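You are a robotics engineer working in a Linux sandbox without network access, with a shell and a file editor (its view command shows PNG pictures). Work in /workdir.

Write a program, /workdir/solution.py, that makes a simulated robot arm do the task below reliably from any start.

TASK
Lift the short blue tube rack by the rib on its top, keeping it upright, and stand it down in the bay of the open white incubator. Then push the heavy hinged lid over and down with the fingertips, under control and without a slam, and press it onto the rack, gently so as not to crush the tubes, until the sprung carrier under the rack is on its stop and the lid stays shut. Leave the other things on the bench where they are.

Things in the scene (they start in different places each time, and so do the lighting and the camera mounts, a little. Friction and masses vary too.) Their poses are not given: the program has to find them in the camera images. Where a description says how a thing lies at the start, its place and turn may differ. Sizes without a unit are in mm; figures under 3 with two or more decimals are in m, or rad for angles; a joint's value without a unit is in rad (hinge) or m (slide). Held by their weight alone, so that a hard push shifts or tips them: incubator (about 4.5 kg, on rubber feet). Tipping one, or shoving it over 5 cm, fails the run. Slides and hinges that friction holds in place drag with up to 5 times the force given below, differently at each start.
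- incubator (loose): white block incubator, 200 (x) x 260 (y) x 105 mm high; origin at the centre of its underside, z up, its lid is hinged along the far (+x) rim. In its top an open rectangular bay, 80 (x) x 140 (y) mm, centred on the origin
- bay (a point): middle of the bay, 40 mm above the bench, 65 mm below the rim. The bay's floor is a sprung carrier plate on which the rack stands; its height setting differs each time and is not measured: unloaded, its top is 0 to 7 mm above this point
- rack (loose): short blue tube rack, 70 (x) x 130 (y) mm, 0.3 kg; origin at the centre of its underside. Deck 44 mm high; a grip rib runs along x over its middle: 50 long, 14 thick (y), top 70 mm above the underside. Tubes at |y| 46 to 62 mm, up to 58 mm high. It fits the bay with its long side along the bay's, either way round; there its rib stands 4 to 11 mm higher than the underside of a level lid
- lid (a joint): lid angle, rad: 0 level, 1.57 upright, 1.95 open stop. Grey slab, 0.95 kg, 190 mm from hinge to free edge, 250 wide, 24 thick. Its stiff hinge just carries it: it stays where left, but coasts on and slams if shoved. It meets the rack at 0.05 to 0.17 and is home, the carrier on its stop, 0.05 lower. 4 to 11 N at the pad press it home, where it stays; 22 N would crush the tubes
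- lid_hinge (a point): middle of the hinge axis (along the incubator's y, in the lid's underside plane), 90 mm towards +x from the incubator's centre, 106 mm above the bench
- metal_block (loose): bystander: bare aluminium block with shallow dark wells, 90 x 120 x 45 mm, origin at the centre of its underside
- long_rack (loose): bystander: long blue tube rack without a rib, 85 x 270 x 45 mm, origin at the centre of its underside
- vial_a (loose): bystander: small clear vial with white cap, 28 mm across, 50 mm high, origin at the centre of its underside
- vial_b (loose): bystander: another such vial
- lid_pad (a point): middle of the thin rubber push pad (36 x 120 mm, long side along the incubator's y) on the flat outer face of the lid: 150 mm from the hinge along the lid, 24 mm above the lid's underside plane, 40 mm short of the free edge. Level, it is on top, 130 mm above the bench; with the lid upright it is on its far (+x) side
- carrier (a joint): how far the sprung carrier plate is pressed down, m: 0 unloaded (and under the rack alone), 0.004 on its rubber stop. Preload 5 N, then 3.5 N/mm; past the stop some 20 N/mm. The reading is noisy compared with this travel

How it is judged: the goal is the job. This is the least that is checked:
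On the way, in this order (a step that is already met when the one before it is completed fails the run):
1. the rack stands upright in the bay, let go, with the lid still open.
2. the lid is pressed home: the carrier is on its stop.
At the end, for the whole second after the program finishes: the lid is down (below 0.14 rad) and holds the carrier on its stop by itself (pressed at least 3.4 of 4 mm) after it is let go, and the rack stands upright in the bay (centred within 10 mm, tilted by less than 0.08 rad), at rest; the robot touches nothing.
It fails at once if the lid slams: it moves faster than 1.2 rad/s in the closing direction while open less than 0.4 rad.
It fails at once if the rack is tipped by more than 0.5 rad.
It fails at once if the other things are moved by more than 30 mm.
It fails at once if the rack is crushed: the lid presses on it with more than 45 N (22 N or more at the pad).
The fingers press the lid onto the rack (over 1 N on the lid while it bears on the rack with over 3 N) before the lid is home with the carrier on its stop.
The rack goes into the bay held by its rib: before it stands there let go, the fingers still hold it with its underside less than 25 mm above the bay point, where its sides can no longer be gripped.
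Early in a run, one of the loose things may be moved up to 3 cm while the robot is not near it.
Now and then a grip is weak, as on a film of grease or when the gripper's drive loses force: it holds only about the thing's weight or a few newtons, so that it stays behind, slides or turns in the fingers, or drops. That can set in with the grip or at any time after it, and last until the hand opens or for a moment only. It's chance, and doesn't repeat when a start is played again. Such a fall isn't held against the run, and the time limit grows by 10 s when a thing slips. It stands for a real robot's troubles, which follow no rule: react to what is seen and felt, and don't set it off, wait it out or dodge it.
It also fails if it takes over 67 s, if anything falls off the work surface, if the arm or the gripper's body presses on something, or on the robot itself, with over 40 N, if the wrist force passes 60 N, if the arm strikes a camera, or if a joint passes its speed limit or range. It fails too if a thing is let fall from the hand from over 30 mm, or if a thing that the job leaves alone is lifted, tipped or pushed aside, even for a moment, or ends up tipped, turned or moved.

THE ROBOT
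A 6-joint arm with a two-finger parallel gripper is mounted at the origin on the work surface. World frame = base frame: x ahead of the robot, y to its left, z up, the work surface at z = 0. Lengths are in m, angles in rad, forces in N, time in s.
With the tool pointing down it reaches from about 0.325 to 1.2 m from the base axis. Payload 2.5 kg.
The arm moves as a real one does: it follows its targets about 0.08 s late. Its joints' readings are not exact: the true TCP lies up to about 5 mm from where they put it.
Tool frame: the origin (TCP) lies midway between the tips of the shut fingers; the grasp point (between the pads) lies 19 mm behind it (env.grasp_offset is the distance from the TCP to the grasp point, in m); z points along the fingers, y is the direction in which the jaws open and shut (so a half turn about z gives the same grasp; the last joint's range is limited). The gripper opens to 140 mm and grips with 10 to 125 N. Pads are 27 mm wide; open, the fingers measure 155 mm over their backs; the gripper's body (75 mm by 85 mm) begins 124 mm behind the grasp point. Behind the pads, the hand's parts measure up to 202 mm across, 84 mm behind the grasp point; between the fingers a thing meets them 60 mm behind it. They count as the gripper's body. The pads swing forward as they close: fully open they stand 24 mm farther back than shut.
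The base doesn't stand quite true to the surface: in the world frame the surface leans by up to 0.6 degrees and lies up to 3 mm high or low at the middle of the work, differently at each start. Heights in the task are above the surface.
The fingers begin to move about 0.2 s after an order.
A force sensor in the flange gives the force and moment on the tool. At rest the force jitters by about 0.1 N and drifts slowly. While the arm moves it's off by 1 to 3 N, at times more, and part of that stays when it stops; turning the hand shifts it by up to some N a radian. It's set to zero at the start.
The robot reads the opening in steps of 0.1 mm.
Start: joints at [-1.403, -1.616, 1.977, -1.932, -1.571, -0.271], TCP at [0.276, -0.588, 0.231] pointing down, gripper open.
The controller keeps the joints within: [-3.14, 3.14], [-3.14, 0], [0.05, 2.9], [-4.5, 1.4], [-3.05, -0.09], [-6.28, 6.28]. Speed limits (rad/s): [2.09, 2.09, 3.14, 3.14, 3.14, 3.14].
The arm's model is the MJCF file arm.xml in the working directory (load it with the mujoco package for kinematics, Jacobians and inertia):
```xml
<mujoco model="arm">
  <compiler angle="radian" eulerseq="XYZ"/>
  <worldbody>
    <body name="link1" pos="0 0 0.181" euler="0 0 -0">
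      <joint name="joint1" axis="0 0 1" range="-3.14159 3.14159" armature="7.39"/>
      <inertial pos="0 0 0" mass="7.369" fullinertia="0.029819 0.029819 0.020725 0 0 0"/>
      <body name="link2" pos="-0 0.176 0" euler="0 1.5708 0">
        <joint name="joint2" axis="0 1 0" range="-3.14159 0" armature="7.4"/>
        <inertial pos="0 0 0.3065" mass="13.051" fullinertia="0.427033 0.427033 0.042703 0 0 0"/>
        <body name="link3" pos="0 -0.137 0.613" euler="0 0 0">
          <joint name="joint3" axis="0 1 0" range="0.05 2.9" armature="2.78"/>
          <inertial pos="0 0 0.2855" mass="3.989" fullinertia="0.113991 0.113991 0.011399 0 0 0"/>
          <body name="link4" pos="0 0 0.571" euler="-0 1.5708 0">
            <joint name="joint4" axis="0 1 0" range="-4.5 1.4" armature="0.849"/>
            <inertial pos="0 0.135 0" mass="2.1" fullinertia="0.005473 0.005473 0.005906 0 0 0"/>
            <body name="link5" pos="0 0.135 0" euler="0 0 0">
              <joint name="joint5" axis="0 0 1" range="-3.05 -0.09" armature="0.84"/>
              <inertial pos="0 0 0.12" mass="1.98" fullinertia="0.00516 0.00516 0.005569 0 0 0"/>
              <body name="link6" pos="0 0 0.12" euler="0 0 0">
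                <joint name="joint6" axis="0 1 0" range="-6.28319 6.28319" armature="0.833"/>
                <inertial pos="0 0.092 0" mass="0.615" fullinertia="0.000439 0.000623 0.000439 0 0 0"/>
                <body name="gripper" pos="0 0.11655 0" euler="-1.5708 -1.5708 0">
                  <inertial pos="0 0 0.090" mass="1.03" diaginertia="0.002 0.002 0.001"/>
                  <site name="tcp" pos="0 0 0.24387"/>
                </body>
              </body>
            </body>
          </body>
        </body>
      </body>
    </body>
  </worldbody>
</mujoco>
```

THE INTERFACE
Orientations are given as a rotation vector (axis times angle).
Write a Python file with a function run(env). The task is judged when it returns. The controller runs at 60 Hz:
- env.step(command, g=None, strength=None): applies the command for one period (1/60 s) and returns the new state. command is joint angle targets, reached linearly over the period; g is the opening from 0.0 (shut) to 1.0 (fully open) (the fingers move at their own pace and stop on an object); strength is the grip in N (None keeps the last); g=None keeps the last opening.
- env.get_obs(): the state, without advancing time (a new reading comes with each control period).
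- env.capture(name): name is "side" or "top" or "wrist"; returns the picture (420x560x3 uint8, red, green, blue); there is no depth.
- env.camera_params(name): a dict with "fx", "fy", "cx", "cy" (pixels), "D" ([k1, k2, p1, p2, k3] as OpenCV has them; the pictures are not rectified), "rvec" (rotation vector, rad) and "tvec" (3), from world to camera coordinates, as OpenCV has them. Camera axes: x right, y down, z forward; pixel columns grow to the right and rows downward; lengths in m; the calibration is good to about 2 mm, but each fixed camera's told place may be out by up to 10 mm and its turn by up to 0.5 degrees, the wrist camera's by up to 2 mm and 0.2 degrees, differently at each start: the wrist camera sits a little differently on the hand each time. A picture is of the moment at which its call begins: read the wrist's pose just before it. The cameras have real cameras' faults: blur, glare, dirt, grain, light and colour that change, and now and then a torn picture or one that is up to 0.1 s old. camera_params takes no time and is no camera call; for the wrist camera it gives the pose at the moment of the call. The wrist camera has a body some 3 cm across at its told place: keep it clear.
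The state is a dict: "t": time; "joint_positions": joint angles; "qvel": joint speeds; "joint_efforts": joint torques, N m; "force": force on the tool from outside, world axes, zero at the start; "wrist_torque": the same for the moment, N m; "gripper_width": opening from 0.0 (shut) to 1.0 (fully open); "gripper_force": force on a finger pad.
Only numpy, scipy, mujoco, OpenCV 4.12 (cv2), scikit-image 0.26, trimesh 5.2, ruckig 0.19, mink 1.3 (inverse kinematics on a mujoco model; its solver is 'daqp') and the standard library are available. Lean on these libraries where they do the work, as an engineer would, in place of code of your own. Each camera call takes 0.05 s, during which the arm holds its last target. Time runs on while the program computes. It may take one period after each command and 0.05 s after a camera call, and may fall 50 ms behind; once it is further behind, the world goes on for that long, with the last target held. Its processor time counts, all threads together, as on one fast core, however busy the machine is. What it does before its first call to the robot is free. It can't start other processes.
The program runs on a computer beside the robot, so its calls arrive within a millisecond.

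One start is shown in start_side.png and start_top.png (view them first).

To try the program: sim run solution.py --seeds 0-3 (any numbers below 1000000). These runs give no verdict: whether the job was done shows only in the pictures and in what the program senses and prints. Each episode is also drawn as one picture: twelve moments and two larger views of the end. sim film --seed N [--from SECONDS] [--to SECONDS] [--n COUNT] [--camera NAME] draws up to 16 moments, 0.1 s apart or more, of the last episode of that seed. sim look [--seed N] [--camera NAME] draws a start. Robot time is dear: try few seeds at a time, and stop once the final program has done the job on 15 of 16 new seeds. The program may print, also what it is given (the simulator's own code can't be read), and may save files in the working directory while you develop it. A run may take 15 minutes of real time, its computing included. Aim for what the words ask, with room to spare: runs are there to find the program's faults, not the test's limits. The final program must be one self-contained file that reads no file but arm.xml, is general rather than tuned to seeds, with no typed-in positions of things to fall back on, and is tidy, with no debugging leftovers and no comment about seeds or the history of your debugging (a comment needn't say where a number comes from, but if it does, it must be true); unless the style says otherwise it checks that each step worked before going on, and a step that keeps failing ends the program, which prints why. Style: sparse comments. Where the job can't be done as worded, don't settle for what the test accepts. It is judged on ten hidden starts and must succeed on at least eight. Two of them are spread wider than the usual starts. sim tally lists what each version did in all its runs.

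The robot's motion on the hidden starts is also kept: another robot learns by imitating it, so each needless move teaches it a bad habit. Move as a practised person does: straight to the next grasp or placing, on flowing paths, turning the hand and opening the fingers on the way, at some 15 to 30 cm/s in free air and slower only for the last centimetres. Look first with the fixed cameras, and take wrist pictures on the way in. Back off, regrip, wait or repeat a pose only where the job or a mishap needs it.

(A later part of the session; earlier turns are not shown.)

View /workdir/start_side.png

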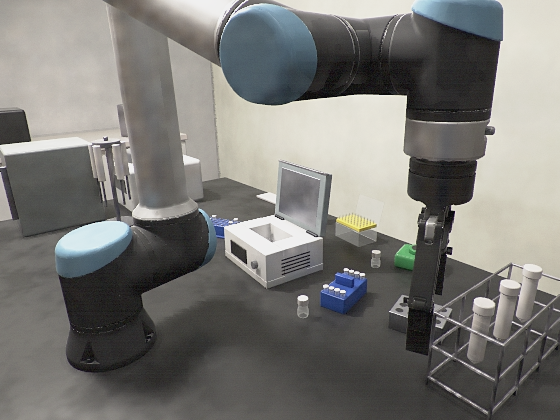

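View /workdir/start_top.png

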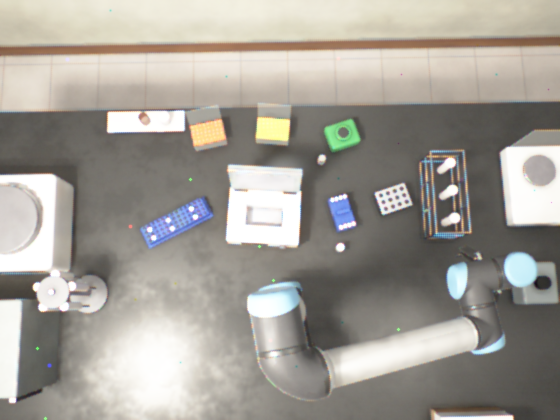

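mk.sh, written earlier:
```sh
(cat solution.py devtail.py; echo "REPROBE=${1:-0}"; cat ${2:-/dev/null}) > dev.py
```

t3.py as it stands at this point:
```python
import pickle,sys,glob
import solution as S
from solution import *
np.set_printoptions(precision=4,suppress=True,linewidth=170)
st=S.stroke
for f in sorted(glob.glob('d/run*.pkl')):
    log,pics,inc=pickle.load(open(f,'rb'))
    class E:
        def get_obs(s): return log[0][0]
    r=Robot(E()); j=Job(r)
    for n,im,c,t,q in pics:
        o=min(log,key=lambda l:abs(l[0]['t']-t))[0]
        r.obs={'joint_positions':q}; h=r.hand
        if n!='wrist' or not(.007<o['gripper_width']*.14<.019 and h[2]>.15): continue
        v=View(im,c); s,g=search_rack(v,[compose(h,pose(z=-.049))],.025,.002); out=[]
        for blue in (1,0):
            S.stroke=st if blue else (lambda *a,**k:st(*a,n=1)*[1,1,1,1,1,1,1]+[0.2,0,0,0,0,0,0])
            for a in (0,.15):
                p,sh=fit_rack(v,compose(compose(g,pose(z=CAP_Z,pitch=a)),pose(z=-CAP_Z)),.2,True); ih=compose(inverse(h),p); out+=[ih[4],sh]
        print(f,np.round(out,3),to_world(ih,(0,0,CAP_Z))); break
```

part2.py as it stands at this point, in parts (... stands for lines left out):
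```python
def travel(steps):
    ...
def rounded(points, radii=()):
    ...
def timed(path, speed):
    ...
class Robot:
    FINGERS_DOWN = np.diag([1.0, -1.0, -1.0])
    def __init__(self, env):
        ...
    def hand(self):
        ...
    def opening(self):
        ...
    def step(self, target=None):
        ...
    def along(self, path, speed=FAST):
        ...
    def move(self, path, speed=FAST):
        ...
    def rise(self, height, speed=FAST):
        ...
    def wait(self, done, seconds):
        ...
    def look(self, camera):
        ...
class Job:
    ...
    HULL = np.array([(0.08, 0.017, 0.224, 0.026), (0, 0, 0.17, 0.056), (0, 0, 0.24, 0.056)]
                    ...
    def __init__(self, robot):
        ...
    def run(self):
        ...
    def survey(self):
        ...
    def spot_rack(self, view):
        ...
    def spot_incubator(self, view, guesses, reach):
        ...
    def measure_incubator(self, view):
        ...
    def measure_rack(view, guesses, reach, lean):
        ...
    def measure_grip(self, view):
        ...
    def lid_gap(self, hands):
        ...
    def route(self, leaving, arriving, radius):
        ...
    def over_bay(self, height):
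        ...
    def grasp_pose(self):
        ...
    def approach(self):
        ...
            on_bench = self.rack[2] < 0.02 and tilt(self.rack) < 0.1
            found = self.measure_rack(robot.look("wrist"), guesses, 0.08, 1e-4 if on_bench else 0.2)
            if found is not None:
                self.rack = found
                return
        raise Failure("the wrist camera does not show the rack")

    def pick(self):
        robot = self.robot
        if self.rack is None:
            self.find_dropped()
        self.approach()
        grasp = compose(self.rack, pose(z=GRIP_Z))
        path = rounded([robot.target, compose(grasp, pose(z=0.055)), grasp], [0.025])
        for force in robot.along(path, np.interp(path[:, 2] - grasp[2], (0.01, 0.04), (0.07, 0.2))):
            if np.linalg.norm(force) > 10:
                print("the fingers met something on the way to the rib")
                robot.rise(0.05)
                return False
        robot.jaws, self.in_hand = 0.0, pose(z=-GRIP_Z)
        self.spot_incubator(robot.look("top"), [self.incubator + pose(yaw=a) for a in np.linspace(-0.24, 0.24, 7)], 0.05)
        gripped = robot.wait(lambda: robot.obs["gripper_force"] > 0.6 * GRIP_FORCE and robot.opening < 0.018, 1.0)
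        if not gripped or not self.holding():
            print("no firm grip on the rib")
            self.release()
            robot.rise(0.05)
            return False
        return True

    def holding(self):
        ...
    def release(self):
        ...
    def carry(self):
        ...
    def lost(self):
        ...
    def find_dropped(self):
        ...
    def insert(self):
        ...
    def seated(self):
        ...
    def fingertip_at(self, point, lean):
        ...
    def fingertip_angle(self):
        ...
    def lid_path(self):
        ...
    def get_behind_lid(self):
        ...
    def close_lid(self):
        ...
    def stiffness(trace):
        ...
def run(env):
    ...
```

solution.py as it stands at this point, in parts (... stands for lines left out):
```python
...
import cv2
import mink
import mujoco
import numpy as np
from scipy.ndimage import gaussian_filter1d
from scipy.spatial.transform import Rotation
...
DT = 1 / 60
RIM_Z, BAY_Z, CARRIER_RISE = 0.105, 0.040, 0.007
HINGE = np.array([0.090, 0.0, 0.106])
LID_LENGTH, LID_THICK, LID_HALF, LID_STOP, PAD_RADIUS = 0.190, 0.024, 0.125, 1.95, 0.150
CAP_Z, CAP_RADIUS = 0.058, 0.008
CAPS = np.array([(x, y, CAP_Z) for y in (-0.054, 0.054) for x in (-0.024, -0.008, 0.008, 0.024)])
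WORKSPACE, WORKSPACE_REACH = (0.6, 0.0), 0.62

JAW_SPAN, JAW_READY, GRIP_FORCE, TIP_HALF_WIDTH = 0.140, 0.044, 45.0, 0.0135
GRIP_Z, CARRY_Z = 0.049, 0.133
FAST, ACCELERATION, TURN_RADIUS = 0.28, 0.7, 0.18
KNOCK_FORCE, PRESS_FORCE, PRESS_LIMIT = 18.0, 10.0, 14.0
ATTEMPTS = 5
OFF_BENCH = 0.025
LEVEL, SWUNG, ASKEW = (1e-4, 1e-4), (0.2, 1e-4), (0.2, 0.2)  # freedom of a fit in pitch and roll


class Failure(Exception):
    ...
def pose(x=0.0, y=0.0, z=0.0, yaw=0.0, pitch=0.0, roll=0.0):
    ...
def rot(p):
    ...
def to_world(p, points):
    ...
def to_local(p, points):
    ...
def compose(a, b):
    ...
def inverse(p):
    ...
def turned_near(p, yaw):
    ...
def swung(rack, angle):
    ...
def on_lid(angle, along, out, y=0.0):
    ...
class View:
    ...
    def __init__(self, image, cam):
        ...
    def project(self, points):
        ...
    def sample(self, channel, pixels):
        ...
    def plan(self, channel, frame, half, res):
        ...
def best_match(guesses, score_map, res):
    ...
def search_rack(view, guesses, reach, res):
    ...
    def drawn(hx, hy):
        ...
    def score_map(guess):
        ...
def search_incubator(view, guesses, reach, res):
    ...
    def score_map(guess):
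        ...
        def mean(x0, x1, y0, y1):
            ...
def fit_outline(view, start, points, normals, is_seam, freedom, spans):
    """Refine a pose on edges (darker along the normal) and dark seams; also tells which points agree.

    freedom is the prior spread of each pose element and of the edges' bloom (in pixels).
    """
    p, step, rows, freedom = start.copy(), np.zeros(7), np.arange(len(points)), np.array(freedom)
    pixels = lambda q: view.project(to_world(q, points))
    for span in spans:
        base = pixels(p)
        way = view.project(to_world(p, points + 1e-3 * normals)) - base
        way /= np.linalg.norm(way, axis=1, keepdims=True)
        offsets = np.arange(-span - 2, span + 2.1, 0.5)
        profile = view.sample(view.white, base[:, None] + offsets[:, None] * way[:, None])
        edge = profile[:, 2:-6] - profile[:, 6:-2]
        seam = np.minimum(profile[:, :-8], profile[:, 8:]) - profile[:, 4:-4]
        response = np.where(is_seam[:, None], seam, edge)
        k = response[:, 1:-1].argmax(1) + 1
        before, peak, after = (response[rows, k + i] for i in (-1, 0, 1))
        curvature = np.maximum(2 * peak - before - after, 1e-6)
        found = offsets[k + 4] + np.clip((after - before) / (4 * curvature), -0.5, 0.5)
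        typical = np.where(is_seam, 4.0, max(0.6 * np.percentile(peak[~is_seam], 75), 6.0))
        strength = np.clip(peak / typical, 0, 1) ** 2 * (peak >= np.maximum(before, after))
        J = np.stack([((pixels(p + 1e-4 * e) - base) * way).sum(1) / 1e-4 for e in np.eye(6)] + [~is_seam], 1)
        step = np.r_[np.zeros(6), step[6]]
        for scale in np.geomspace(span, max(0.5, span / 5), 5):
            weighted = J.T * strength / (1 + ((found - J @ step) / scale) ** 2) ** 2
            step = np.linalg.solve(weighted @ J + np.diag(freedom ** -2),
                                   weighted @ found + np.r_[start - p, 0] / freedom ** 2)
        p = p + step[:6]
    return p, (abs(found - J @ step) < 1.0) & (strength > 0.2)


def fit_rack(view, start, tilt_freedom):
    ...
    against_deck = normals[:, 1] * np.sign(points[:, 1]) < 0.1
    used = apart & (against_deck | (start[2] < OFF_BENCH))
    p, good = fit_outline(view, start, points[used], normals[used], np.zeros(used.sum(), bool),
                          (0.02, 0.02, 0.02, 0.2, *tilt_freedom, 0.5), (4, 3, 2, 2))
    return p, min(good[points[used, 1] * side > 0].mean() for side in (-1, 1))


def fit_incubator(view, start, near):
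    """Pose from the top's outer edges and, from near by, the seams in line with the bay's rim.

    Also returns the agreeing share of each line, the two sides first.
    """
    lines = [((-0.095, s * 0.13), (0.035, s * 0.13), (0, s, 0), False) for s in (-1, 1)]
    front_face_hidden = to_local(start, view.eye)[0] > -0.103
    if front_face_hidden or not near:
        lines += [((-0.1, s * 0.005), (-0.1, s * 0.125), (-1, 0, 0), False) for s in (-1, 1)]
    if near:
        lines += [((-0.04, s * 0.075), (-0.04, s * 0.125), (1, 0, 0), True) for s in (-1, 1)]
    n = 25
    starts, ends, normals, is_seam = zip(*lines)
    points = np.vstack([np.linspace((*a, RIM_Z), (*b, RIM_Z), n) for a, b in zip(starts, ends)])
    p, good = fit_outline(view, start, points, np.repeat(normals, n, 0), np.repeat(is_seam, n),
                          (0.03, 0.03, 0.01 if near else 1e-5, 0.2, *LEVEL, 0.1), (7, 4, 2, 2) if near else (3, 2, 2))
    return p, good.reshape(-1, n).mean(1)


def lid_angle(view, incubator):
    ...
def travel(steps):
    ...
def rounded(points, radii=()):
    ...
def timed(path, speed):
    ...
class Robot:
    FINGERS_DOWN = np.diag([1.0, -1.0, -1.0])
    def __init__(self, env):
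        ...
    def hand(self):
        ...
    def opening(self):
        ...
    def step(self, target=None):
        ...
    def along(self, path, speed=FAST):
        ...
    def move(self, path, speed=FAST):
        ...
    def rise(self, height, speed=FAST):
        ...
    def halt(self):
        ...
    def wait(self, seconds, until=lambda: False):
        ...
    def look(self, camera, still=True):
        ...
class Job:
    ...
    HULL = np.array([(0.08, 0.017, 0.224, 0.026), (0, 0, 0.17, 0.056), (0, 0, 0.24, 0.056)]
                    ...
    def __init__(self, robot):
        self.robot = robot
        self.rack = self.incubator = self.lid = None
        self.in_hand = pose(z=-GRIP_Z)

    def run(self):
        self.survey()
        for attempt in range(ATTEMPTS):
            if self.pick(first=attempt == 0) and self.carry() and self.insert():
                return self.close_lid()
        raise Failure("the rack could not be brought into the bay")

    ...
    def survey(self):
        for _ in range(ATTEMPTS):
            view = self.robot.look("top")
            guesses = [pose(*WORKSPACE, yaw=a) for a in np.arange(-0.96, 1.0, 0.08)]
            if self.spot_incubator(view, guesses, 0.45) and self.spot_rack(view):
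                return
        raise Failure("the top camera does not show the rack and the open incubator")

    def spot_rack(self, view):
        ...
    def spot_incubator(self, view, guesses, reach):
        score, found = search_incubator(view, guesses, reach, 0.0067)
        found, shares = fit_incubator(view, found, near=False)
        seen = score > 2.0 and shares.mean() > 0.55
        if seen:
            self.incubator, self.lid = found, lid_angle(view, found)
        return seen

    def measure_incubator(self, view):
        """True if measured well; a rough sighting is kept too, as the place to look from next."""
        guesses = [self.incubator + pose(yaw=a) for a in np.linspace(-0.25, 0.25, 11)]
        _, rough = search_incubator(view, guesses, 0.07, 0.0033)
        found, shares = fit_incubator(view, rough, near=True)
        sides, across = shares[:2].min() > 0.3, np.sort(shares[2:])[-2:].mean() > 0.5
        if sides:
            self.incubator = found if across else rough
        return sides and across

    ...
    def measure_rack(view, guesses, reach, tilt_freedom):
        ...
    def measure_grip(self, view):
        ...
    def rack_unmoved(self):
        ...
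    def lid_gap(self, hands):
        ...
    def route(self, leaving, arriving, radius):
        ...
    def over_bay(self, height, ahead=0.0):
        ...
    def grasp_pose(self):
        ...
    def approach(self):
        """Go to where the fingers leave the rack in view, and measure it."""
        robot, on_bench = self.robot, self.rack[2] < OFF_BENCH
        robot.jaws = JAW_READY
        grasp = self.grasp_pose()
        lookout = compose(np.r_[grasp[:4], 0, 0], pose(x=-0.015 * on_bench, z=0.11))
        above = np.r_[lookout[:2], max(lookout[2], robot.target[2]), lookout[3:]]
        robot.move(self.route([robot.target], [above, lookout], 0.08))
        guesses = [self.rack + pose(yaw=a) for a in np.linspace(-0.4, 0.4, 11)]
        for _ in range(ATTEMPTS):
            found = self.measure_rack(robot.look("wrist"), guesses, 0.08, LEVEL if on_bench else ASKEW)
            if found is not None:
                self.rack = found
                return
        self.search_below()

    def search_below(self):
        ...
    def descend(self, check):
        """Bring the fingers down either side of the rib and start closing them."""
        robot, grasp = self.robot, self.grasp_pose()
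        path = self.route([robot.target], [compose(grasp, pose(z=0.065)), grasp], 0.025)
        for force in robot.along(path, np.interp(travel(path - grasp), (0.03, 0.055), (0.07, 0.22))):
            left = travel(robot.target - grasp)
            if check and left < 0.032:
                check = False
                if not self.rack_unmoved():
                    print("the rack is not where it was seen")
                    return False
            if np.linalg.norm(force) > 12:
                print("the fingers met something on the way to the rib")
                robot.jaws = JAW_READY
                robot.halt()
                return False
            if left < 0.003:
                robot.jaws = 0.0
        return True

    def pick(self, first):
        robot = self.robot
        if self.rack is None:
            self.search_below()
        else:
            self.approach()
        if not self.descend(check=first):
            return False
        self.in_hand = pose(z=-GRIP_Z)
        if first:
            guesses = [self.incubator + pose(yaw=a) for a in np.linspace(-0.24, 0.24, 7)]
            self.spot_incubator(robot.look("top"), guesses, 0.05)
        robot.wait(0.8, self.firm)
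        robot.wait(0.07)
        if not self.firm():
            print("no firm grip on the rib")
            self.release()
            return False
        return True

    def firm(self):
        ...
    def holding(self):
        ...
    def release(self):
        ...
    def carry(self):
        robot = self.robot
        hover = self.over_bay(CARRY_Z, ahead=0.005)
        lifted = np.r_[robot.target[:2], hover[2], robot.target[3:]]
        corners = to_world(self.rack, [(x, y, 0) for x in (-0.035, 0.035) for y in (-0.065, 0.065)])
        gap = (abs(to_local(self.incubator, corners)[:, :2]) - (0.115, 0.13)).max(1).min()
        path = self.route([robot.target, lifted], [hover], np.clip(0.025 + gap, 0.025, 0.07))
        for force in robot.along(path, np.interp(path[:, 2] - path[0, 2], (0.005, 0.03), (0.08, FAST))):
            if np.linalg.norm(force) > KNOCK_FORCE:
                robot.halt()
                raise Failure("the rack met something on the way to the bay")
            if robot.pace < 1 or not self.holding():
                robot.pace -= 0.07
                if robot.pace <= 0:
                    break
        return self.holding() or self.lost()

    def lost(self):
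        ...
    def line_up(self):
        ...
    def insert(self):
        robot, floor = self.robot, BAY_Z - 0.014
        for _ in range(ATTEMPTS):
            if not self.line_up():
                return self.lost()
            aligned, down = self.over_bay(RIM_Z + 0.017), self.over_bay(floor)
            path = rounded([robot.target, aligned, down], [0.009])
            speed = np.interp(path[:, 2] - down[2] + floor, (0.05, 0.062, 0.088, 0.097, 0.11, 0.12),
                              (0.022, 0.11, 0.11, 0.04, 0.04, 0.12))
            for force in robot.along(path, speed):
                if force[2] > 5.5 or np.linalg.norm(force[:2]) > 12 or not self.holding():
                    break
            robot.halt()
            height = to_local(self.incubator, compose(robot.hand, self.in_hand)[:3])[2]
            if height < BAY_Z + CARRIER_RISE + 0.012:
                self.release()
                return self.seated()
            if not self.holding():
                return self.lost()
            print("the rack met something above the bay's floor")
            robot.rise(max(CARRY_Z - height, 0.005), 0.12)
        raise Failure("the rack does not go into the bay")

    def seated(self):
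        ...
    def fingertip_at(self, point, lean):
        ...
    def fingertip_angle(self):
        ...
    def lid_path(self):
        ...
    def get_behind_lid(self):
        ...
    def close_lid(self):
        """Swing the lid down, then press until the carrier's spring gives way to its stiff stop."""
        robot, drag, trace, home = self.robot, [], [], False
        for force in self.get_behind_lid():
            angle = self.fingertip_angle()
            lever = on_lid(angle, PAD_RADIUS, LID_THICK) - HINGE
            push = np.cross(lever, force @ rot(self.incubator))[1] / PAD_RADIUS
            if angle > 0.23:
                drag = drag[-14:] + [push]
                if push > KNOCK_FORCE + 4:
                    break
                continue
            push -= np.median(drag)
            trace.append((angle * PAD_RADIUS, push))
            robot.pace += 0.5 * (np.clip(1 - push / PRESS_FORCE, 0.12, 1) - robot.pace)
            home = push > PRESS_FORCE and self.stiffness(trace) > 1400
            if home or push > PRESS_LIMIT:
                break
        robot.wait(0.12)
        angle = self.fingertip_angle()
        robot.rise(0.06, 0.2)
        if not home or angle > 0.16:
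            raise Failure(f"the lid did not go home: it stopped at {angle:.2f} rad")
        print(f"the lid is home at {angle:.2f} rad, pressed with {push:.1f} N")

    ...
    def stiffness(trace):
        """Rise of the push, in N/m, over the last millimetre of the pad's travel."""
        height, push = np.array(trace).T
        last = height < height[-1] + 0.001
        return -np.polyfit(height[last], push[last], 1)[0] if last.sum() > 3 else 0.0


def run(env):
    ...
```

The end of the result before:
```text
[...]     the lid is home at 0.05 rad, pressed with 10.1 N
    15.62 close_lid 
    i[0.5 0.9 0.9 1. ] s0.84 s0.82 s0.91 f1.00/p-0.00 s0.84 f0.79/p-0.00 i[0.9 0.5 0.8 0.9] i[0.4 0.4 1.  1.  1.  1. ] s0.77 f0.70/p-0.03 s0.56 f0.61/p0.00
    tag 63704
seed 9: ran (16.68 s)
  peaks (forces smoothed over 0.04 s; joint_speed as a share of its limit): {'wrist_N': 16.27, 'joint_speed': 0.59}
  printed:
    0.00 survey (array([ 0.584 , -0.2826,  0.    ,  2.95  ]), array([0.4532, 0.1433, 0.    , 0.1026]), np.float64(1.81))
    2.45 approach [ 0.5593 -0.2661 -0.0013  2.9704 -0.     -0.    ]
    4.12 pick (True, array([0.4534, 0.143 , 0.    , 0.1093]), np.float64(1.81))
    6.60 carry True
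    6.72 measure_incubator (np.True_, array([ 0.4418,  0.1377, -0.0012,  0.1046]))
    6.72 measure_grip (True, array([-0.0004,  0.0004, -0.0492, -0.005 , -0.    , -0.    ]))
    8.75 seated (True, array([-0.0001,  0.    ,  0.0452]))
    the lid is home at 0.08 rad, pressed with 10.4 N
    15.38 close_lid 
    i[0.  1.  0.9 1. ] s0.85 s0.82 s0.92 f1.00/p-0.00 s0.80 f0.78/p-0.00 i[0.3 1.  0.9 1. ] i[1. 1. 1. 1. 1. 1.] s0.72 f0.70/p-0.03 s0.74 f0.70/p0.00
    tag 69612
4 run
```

```bash
cd /workdir; python plot.py 69484 63704 67857 71656; cp d/m.png d/m2.png; python - <<'E'
import pickle
from solution import *
log,pics,inc=pickle.load(open(f'/workdir/d/run63704.pkl','rb')); out=[]
for i in (-2,-1):
    n,im,c,t,q=pics[i]; v=View(im,c); im=cv2.resize(im[...,::-1],None,fx=2,fy=2,interpolation=cv2.INTER_CUBIC)
    P=[(x,y,RIM_Z) for x in np.linspace(-.1,.04,8) for y in (-.13,.13)]+[(x,y,RIM_Z) for x in (-.1,-.04) for y in (-.1,-.07,0,.07,.1)]
    for p in v.project(to_world(inc,P)): cv2.circle(im,tuple(np.round(p*2+.5).astype(int)),1,(0,0,255),-1)
    out.append(im[100:700,160:960])
cv2.imwrite('d/m.png',np.hstack(out))
E
```

View /workdir/d/m2.png

View /workdir/d/m.png

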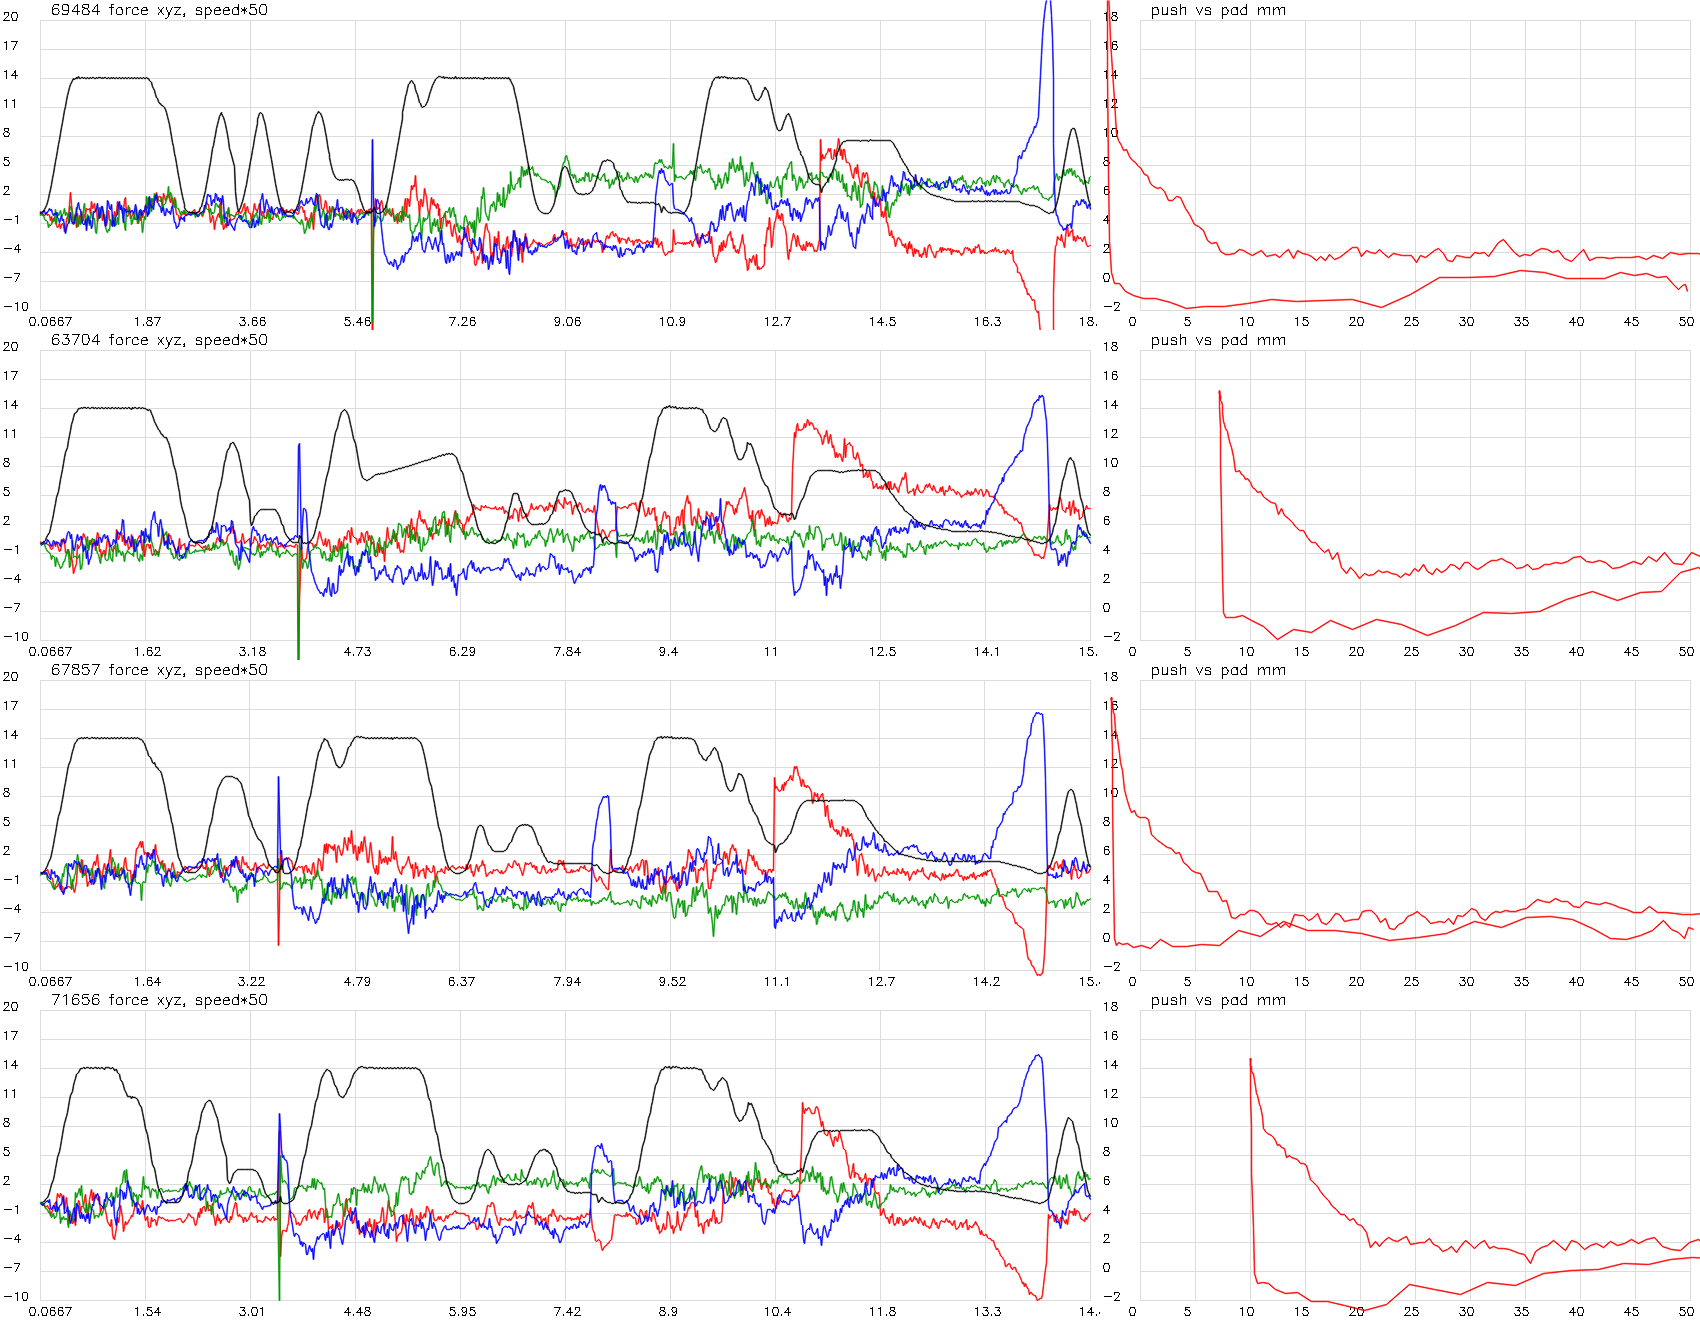

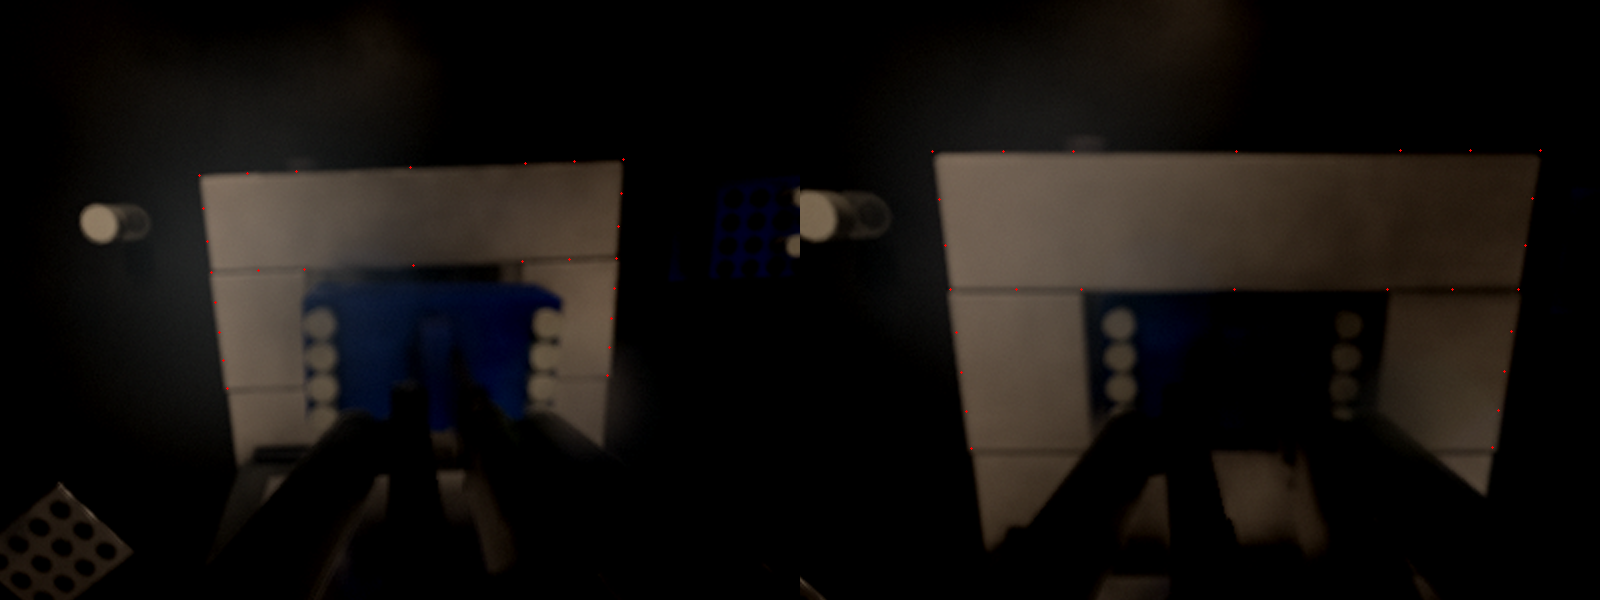

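```bash
cd /workdir; cat > t4.py <<'E'
import pickle,glob,re
np_=__import__('numpy'); np_.set_printoptions(precision=1,suppress=True,linewidth=190)
src=open('solution.py').read()
var={'old':src}
two=src.replace("""((-0.04, s * 0.075), (-0.04, s * 0.125), (1, 0, 0), True) for s in (-1, 1)]""","""((x, s * 0.08), (x, s * 0.125), (1, 0, 0), True) for x in (-0.04, 0.04) for s in (-1, 1)]""")
var['bloom']=src.replace("*LEVEL, 0.1)","*LEVEL, 0.4)"); var['two+bloom']=two.replace("*LEVEL, 0.1)","*LEVEL, 0.4)")
M={}
for k,s in var.items(): M[k]={}; exec(s,M[k])
for f in sorted(glob.glob('d/run*.pkl')):
    log,pics,inc=pickle.load(open(f,'rb')); print(f)
    for k,m in M.items():
        out=[]
        for n,im,c,t,q in pics[-2:]:
            v=m['View'](im,c); p,sh=m['fit_incubator'](v,inc,True); out+=[(p-inc)[:4]*1e3,sh]
        print('  %10s'%k,out[0],'diff',out[0]-out[2],out[1])
E
python t4.py
```

```text
d/run30604.pkl
         old [-0.  0.  0.  0.] diff [-0.5 -0.3  0.3 -0.1] [1.  1.  1.  1.  0.7 1. ]
       bloom [-0.2 -0.1  0.9 -0.5] diff [-0.5 -0.4  0.5 -1.4] [1.  1.  1.  1.  0.8 1. ]
   two+bloom [-0.1 -0.   0.9  1.2] diff [-0.3 -0.3 -0.1  0.3] [1.  1.  1.  1.  0.7 1.  0.8 0.9]
d/run34804.pkl
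         old [ 0. -0.  0.  0.] diff [-0.8 -0.5  2.7 -1.4] [1.  1.  1.  1.  0.  0.1]
       bloom [ 0.   0.  -0.2 -0. ] diff [-0.5 -0.5  1.9 -1.1] [1.  1.  1.  1.  0.  0.1]
   two+bloom [ 0.1 -0.1  0.4  0.5] diff [-0.5 -0.6  2.4 -1.5] [1.  1.  1.  1.  0.  0.  0.6 0. ]
d/run39857.pkl
         old [ 0.   0.  -0.1 -0.2] diff [-0.5 -0.4  1.3  0.7] [1. 1. 1. 1. 1. 1.]
       bloom [-0.   0.   0.1 -0.1] diff [-0.5 -0.4  1.2  0.8] [1. 1. 1. 1. 1. 1.]
   two+bloom [-0.1 -0.2  1.3 -0.3] diff [-0.5 -0.4  1.2  0.9] [0.9 1.  1.  1.  1.  1.  1.  0.5]
d/run52865.pkl
         old [-0. -0. -0.  0.] diff [-0.5 -0.8  1.9 -2.9] [1. 1. 1. 1. 1. 1.]
       bloom [ 0.   0.  -0.3  0. ] diff [-0.3 -0.7  1.3 -3.2] [1. 1. 1. 1. 1. 1.]
   two+bloom [-0.1  0.   0.9  1.6] diff [-0.2 -0.2  0.1 -3.4] [0.8 1.  1.  1.  1.  1.  1.  0.4]
d/run63704.pkl
         old [ 0.   0.  -0.1 -0. ] diff [-0.7  0.2 -0.2  2.1] [0.4 0.4 1.  0.9 1.  1. ]
       bloom [-0.3  0.   1.1  0.1] diff [-0.8  0.2  0.4  2.5] [0.4 0.4 1.  1.  1.  1. ]
   two+bloom [-0.4 -0.   4.5  1.1] diff [-0.8  0.1  1.2  0.4] [0.8 1.  1.  0.9 1.  1.  1.  0.6]
d/run67857.pkl
         old [-0.  -0.  -0.  -0.1] diff [-0.5 -0.2  2.4 -2.2] [0.4 0.9 1.  1.  0.  0.8]
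       bloom [-0.   0.   0.1 -0.1] diff [-0.5 -0.3  2.2 -2.7] [0.5 0.9 1.  1.  0.  0.8]
   two+bloom [-0.1 -0.   0.1 -0.2] diff [-0.5 -0.3  2.1 -2.8] [0.5 0.9 1.  1.  0.  0.8 0.  0. ]
d/run69484.pkl
         old [-0. -0.  0. -0.] diff [-0.  -0.9  2.4 -0.3] [1. 1. 1. 1. 0. 1.]
       bloom [ 0. -0.  0.  0.] diff [ 0.4  0.4  0.2 -0.1] [1. 1. 1. 1. 0. 1.]
   two+bloom [-0.   0.  -0.1 -0.1] diff [ 0.3  0.4 -0.1 -3. ] [1.  1.  1.  1.  0.  1.  0.7 0. ]
d/run69612.pkl
         old [ 0.   0.  -0.   0.1] diff [-0.4  0.   0.7 -1.4] [1. 1. 1. 1. 1. 1.]
       bloom [-0.2 -0.1  1.   0.6] diff [-0.6  0.   1.6 -1. ] [1.  1.  1.  0.8 1.  1. ]
   two+bloom [-0.3 -0.2  2.1  3.6] diff [-0.7 -0.2  2.8  2.1] [1.  1.  1.  0.8 1.  1.  1.  0.6]
d/run69758.pkl
         old [-0.   0.   0.   0.1] diff [-0.6  0.3  1.4 -0. ] [1.  0.8 1.  0.9 1.  1. ]
       bloom [-0.2  0.   1.3 -0.4] diff [-0.6  0.4  2.3 -0.5] [1.  0.8 1.  1.  1.  1. ]
   two+bloom [-0.2  0.   1.7  0.8] diff [-0.7  0.5  2.7  1.5] [1.  0.8 1.  0.9 1.  1.  1.  0.5]
d/run71656.pkl
         old [-0.   0.  -0.1  0. ] diff [-1.1  0.1  3.4 -0.3] [1. 1. 1. 1. 0. 0.]
       bloom [ 0.1 -0.  -0.3  0. ] diff [-0.7  0.1  2.5 -0. ] [1. 1. 1. 1. 0. 0.]
   two+bloom [ 0.  -0.  -1.1  0.6] diff [-0.8  0.1  1.4  1.1] [1.  1.  1.  1.  0.  0.  0.1 0.5]
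d/run72628.pkl
         old [ 0.  -0.  -0.  -0.1] diff [-0.4 -0.7  0.7 -3.4] [1.  0.8 1.  1.  1.  0.6]
       bloom [-0.1  0.   0.5  0.2] diff [-0.4 -0.5  0.6 -2.4] [1.  1.  1.  1.  1.  0.6]
   two+bloom [-0.2  0.1  0.8  1.1] diff [-0.4 -0.5 -0.  -3. ] [1.  1.  1.  1.  1.  0.7 0.4 0.4]
d/run82921.pkl
         old [ 0. -0. -0. -0.] diff [-0.3 -0.5  0.5 -2. ] [1.  1.  1.  1.  1.  0.6]
       bloom [-0.2 -0.   1.  -0.1] diff [-0.4 -0.5  0.9 -1.4] [1.  1.  1.  1.  1.  0.6]
   two+bloom [-0.4 -0.   2.2  1.3] diff [-0.5 -0.5  2.1 -0.3] [1.  1.  1.  1.  1.  0.7 1.  0.3]
```

```bash
cd /workdir; python - <<'E'
s=open('solution.py').read()
def rp(a,b):
    global s
    assert a in s,a
    s=s.replace(a,b)
rp("*LEVEL, 0.1)","*LEVEL, 0.4)")
rp("< 1.0) & (strength","< 1.3) & (strength")
rp("shares[:2].min() > 0.3,","shares[:2].min() > 0.25,")
rp("np.clip(1 - push / PRESS_FORCE, 0.12, 1)","np.clip(1 - push / SPRING_FORCE, 0.1, 1)")
rp("KNOCK_FORCE, PRESS_FORCE, PRESS_LIMIT = 18.0, 10.0, 14.0","KNOCK_FORCE = 18.0\nSPRING_FORCE, PRESS_FORCE, PRESS_LIMIT = 8.0, 10.0, 14.0  # at the pad, on top of the hinge's drag")
rp("        robot.wait(0.12)\n","        robot.halt()\n")
rp("height[-1] + 0.001","height[-1] + 0.0006")
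rp("over the last millimetre of the pad's travel","over the last of the pad's travel")
rp("(0.022, 0.11, 0.11, 0.04","(0.022, 0.1, 0.1, 0.04")
rp("""        for attempt in range(ATTEMPTS):
            if self.pick(first=attempt == 0) and""","""        for _ in range(ATTEMPTS):
            if self.pick() and""")
rp("def pick(self, first):","def pick(self):")
rp("""        if not self.descend(check=first):
            return False
        self.in_hand = pose(z=-GRIP_Z)
        if first:
""","""        if not self.descend(check=True):
            self.approach()
            if not self.descend(check=False):
                return False
        if self.in_hand is None:  # first grip: the arm is clear of the incubator, which may have been moved
""")
rp("""guesses, 0.05)
""","""guesses, 0.05)
        self.in_hand = pose(z=-GRIP_Z)
""")
rp("""        self.rack = self.incubator = self.lid = None
        self.in_hand = pose(z=-GRIP_Z)
""","""        self.rack = self.incubator = self.lid = self.in_hand = None
""")
open('solution.py','w').write(s)
E
cat > inject.py <<'E'
MODES={'82921':('bench',.25,30),'69758':('top',.05,30),'69612':('bay',.002,30),'71656':('slide',.12,3)}
_step=Spy.step
def step(s,q,g,f):
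    tag='%05d'%(int(abs(s.pics[0][2]['tvec'][0])*1e6)%100000); name,dist,n=MODES[tag]; j=JOB[0]
    if not hasattr(s,'left') and g==0 and j.in_hand is not None and s.robot.target[2]>.17 and np.linalg.norm(s.robot.target[:2]-j.over_bay(.1,.005)[:2])<dist+.06*(name in('top','bench')):
        s.left=n; print('inject',name,s.robot.obs['t'])
    if getattr(s,'left',0)>0:
        s.left-=1; g=.017/.14 if name!='slide' else .0155/.14
        if name!='slide' and s.left<n-12: g=0; s.left=0
    return _step(s,q,g,f)
Spy.step=step
JOB=[]; _ji=Job.__init__
def ji(s,r): _ji(s,r); JOB.append(s)
Job.__init__=ji
E
sh mk.sh 0 inject.py; sim run dev.py --seeds 1,13,9,11
```

```text
seed 1: ran (20.47 s)
  peaks (forces smoothed over 0.04 s; joint_speed as a share of its limit): {'wrist_N': 14.75, 'joint_speed': 0.63}
  printed:
    0.00 survey (array([ 0.4511, -0.3724,  0.    ,  0.35  ]), array([0.4007, 0.1404, 0.    , 0.1878]), np.float64(1.69))
    1.95 approach [ 0.4584 -0.3946 -0.0019  0.3607  0.      0.    ]
    3.57 pick (True, array([0.4006, 0.1404, 0.    , 0.1874]), np.float64(1.69))
    inject bench 5.0667
    the rack slipped from the fingers
    5.77 carry False
    6.08 search_below [ 0.4206 -0.086  -0.0019  0.1781  0.     -0.    ]
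    7.92 pick (True, array([0.4006, 0.1404, 0.    , 0.1874]), np.float64(1.69))
    9.73 carry True
    9.85 measure_incubator (np.True_, array([0.4079, 0.1174, 0.0003, 0.1741]))
    9.85 measure_grip (True, array([-0.0006,  0.0025, -0.048 , -0.0039, -0.    , -0.    ]))
    12.13 seated (True, array([-0.0001,  0.0001,  0.0413]))
    the lid is home at 0.03 rad, pressed with 10.0 N
    19.17 close_lid 
    i[1. 1. 1. 1.] s0.85 s0.87 s0.91 f1.00/p0.00 s0.82 f0.83/p0.00 i[1. 1. 1. 1.] s0.85 s0.84 f1.00/p0.03 f1.00/p0.00 s0.76 f0.84/p-0.00 i[1. 1. 1. 1. 1. 1.] s0.72 f0.70/p-0.05 s0.63 f0.70/p0.00
    tag 82921
seed 13: ran (12.73 s, 0.08 s of it while the program computed)
  peaks (forces smoothed over 0.04 s; joint_speed as a share of its limit): {'wrist_N': 21.32, 'joint_speed': 0.45}
  printed:
    0.00 survey (array([ 0.4745, -0.2541,  0.    ,  0.7   ]), array([ 0.5606, -0.0001,  0.    , -0.0976]), np.float64(1.62))
    2.32 approach [ 0.459  -0.2599 -0.0011  0.7086 -0.      0.    ]
    3.95 pick (True, array([ 0.575 , -0.0204,  0.    , -0.0979]), np.float64(1.62))
    inject top 5.2
    the rack slipped from the fingers
    5.90 carry False
    8.05 search_below [ 0.5568 -0.0535  0.1164  2.1738 -0.0598  0.0364]
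    the rack is not where it was seen
    10.30 approach [ 0.5651 -0.0535  0.0977  2.2665  0.0851 -0.0311]
    the fingers met something on the way to the rib
    11.32 pick (False, array([ 0.575 , -0.0204,  0.    , -0.0979]), np.float64(1.62))
    stopped: the hand met something in free air
    i[1. 1. 1. 1.] s0.84 s0.87 s0.88 f1.00/p-0.00 s0.74 f0.79/p0.00 i[1. 1. 1. 1.] s0.63 s0.62 f0.16/p0.10 s0.68 s0.68 f0.32/p0.05 s0.68 s0.67 f0.48/p-0.06 s0.64 f0.32/p-0.06 s0.66 f0.36/p0.09
    tag 69758
seed 9: ran (17.12 s, 0.05 s of it while the program computed)
  peaks (forces smoothed over 0.04 s; joint_speed as a share of its limit): {'wrist_N': 10.63, 'joint_speed': 0.59}
  printed:
    0.00 survey (array([ 0.584 , -0.2826,  0.    ,  2.95  ]), array([0.4559, 0.1419, 0.    , 0.1032]), np.float64(1.79))
    2.45 approach [ 0.5593 -0.2661 -0.0013  2.9704 -0.     -0.    ]
    4.12 pick (True, array([0.456 , 0.142 , 0.    , 0.1065]), np.float64(1.79))
    inject bay 6.45
    6.60 carry True
    6.72 measure_incubator (np.True_, array([ 0.4416,  0.1376, -0.0003,  0.1047]))
    6.72 measure_grip (True, array([ 0.    ,  0.    , -0.0623, -0.0013, -0.    , -0.    ]))
    the rack slipped from the fingers
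    8.15 search_below [ 0.4403  0.1409  0.0793  0.114  -0.0872  0.0231]
    the rack is not where it was seen
    9.92 approach [ 0.446   0.1428  0.0813  0.1177 -0.1954  0.0494]
    11.45 pick (True, array([ 0.4416,  0.1376, -0.0003,  0.1047]), np.float64(1.79))
    12.37 carry True
    12.48 measure_incubator (np.True_, array([ 0.4416,  0.1375, -0.0003,  0.105 ]))
    12.48 measure_grip (True, array([-0.0141,  0.0008, -0.0507,  0.0055,  0.5073,  0.    ]))
    the rack met something above the bay's floor
    14.20 measure_incubator (np.True_, array([0.4418, 0.1372, 0.0003, 0.1058]))
    14.20 measure_grip (False, array([-0.0141,  0.0008, -0.0507,  0.0055,  0.5073,  0.    ]))
    14.67 measure_incubator (np.True_, array([0.4419, 0.1373, 0.0002, 0.1055]))
    14.67 measure_grip (False, array([-0.0141,  0.0008, -0.0507,  0.0055,  0.5073,  0.    ]))
    14.98 measure_incubator (np.True_, array([0.4418, 0.1373, 0.0003, 0.1055]))
    14.98 measure_grip (False, array([-0.0141,  0.0008, -0.0507,  0.0055,  0.5073,  0.    ]))
    15.30 measure_incubator (np.True_, array([0.4419, 0.1373, 0.0003, 0.1055]))
    15.30 measure_grip (False, array([-0.0141,  0.0008, -0.0507,  0.0055,  0.5073,  0.    ]))
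    15.62 measure_incubator (np.True_, array([0.4418, 0.1373, 0.0002, 0.1055]))
    15.62 measure_grip (False, array([-0.0141,  0.0008, -0.0507,  0.0055,  0.5073,  0.    ]))
    stopped: the wrist camera does not show the bay and the held rack
    i[1.  1.  0.9 1. ] s0.85 s0.82 s0.92 f1.00/p-0.00 s0.80 f0.78/p-0.00 i[1.  1.  0.9 1. ] i[1. 1. 1. 1. 1. 1.] s0.76 f0.80/p-0.03 s0.73 s0.76 f0.30/p-0.06 s0.73 s0.76 f0.36/p-0.09 s0.70 f0.20/p-0.09 s0.77 f0.48/p-0.20 i[1. 1. 1. 1. 1. 1.] s0.76 f0.98/p0.51 i[1.  1.  1.  1.  0.3 0.8] s0.73 f0.14/p-0.07 i[1.  1.  1.  1.  1.  0.9] s0.72 f0.14/p-0.08 i[1.  1.  1.  1.  1.  0.9] s0.72 f0.11/p-0.07 i[1.  1.  1.  1.  1.  0.9] s0.73 f0.14/p-0.06 i[1.  1.  1.  1.  1.  0.9] s0.72 f0.14/p-0.07
    tag 69612
seed 11: ran (16.22 s)
  peaks (forces smoothed over 0.04 s; joint_speed as a share of its limit): {'wrist_N': 15.84, 'joint_speed': 0.62}
  printed:
    0.00 survey (array([ 0.4132, -0.3641,  0.    ,  0.5   ]), array([ 0.5188, -0.0146,  0.    , -0.1858]), np.float64(1.7))
    1.88 approach [ 0.4325 -0.3822 -0.0049  0.5011 -0.     -0.    ]
    3.50 pick (True, array([ 0.5194, -0.0142,  0.    , -0.1849]), np.float64(1.7))
    inject slide 5.1167
    5.83 carry True
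    5.95 measure_incubator (np.True_, array([ 0.5428, -0.0167, -0.0024, -0.196 ]))
    5.95 measure_grip (True, array([-0.0001,  0.0003, -0.0646, -6.2831,  0.    , -0.    ]))
    8.15 seated (True, array([0.0001, 0.0001, 0.0423]))
    the lid is home at 0.07 rad, pressed with 10.0 N
    14.92 close_lid 
    i[1.  1.  0.8 0.4] s0.77 s0.83 s0.85 f1.00/p-0.00 s0.75 f0.83/p-0.00 i[1.  1.  0.7 0.4] i[1.  1.  1.  1.  0.  0.2] s0.82 f0.89/p0.00 s0.84 f0.77/p0.00
    tag 71656
seed 1 drawn, picture: /workdir/pics/film_25_1.png
seed 9 drawn, picture: /workdir/pics/film_25_9.png
seed 11 drawn, picture: /workdir/pics/film_25_11.png
seed 13 drawn, picture: /workdir/pics/film_25_13.png
4 run
```

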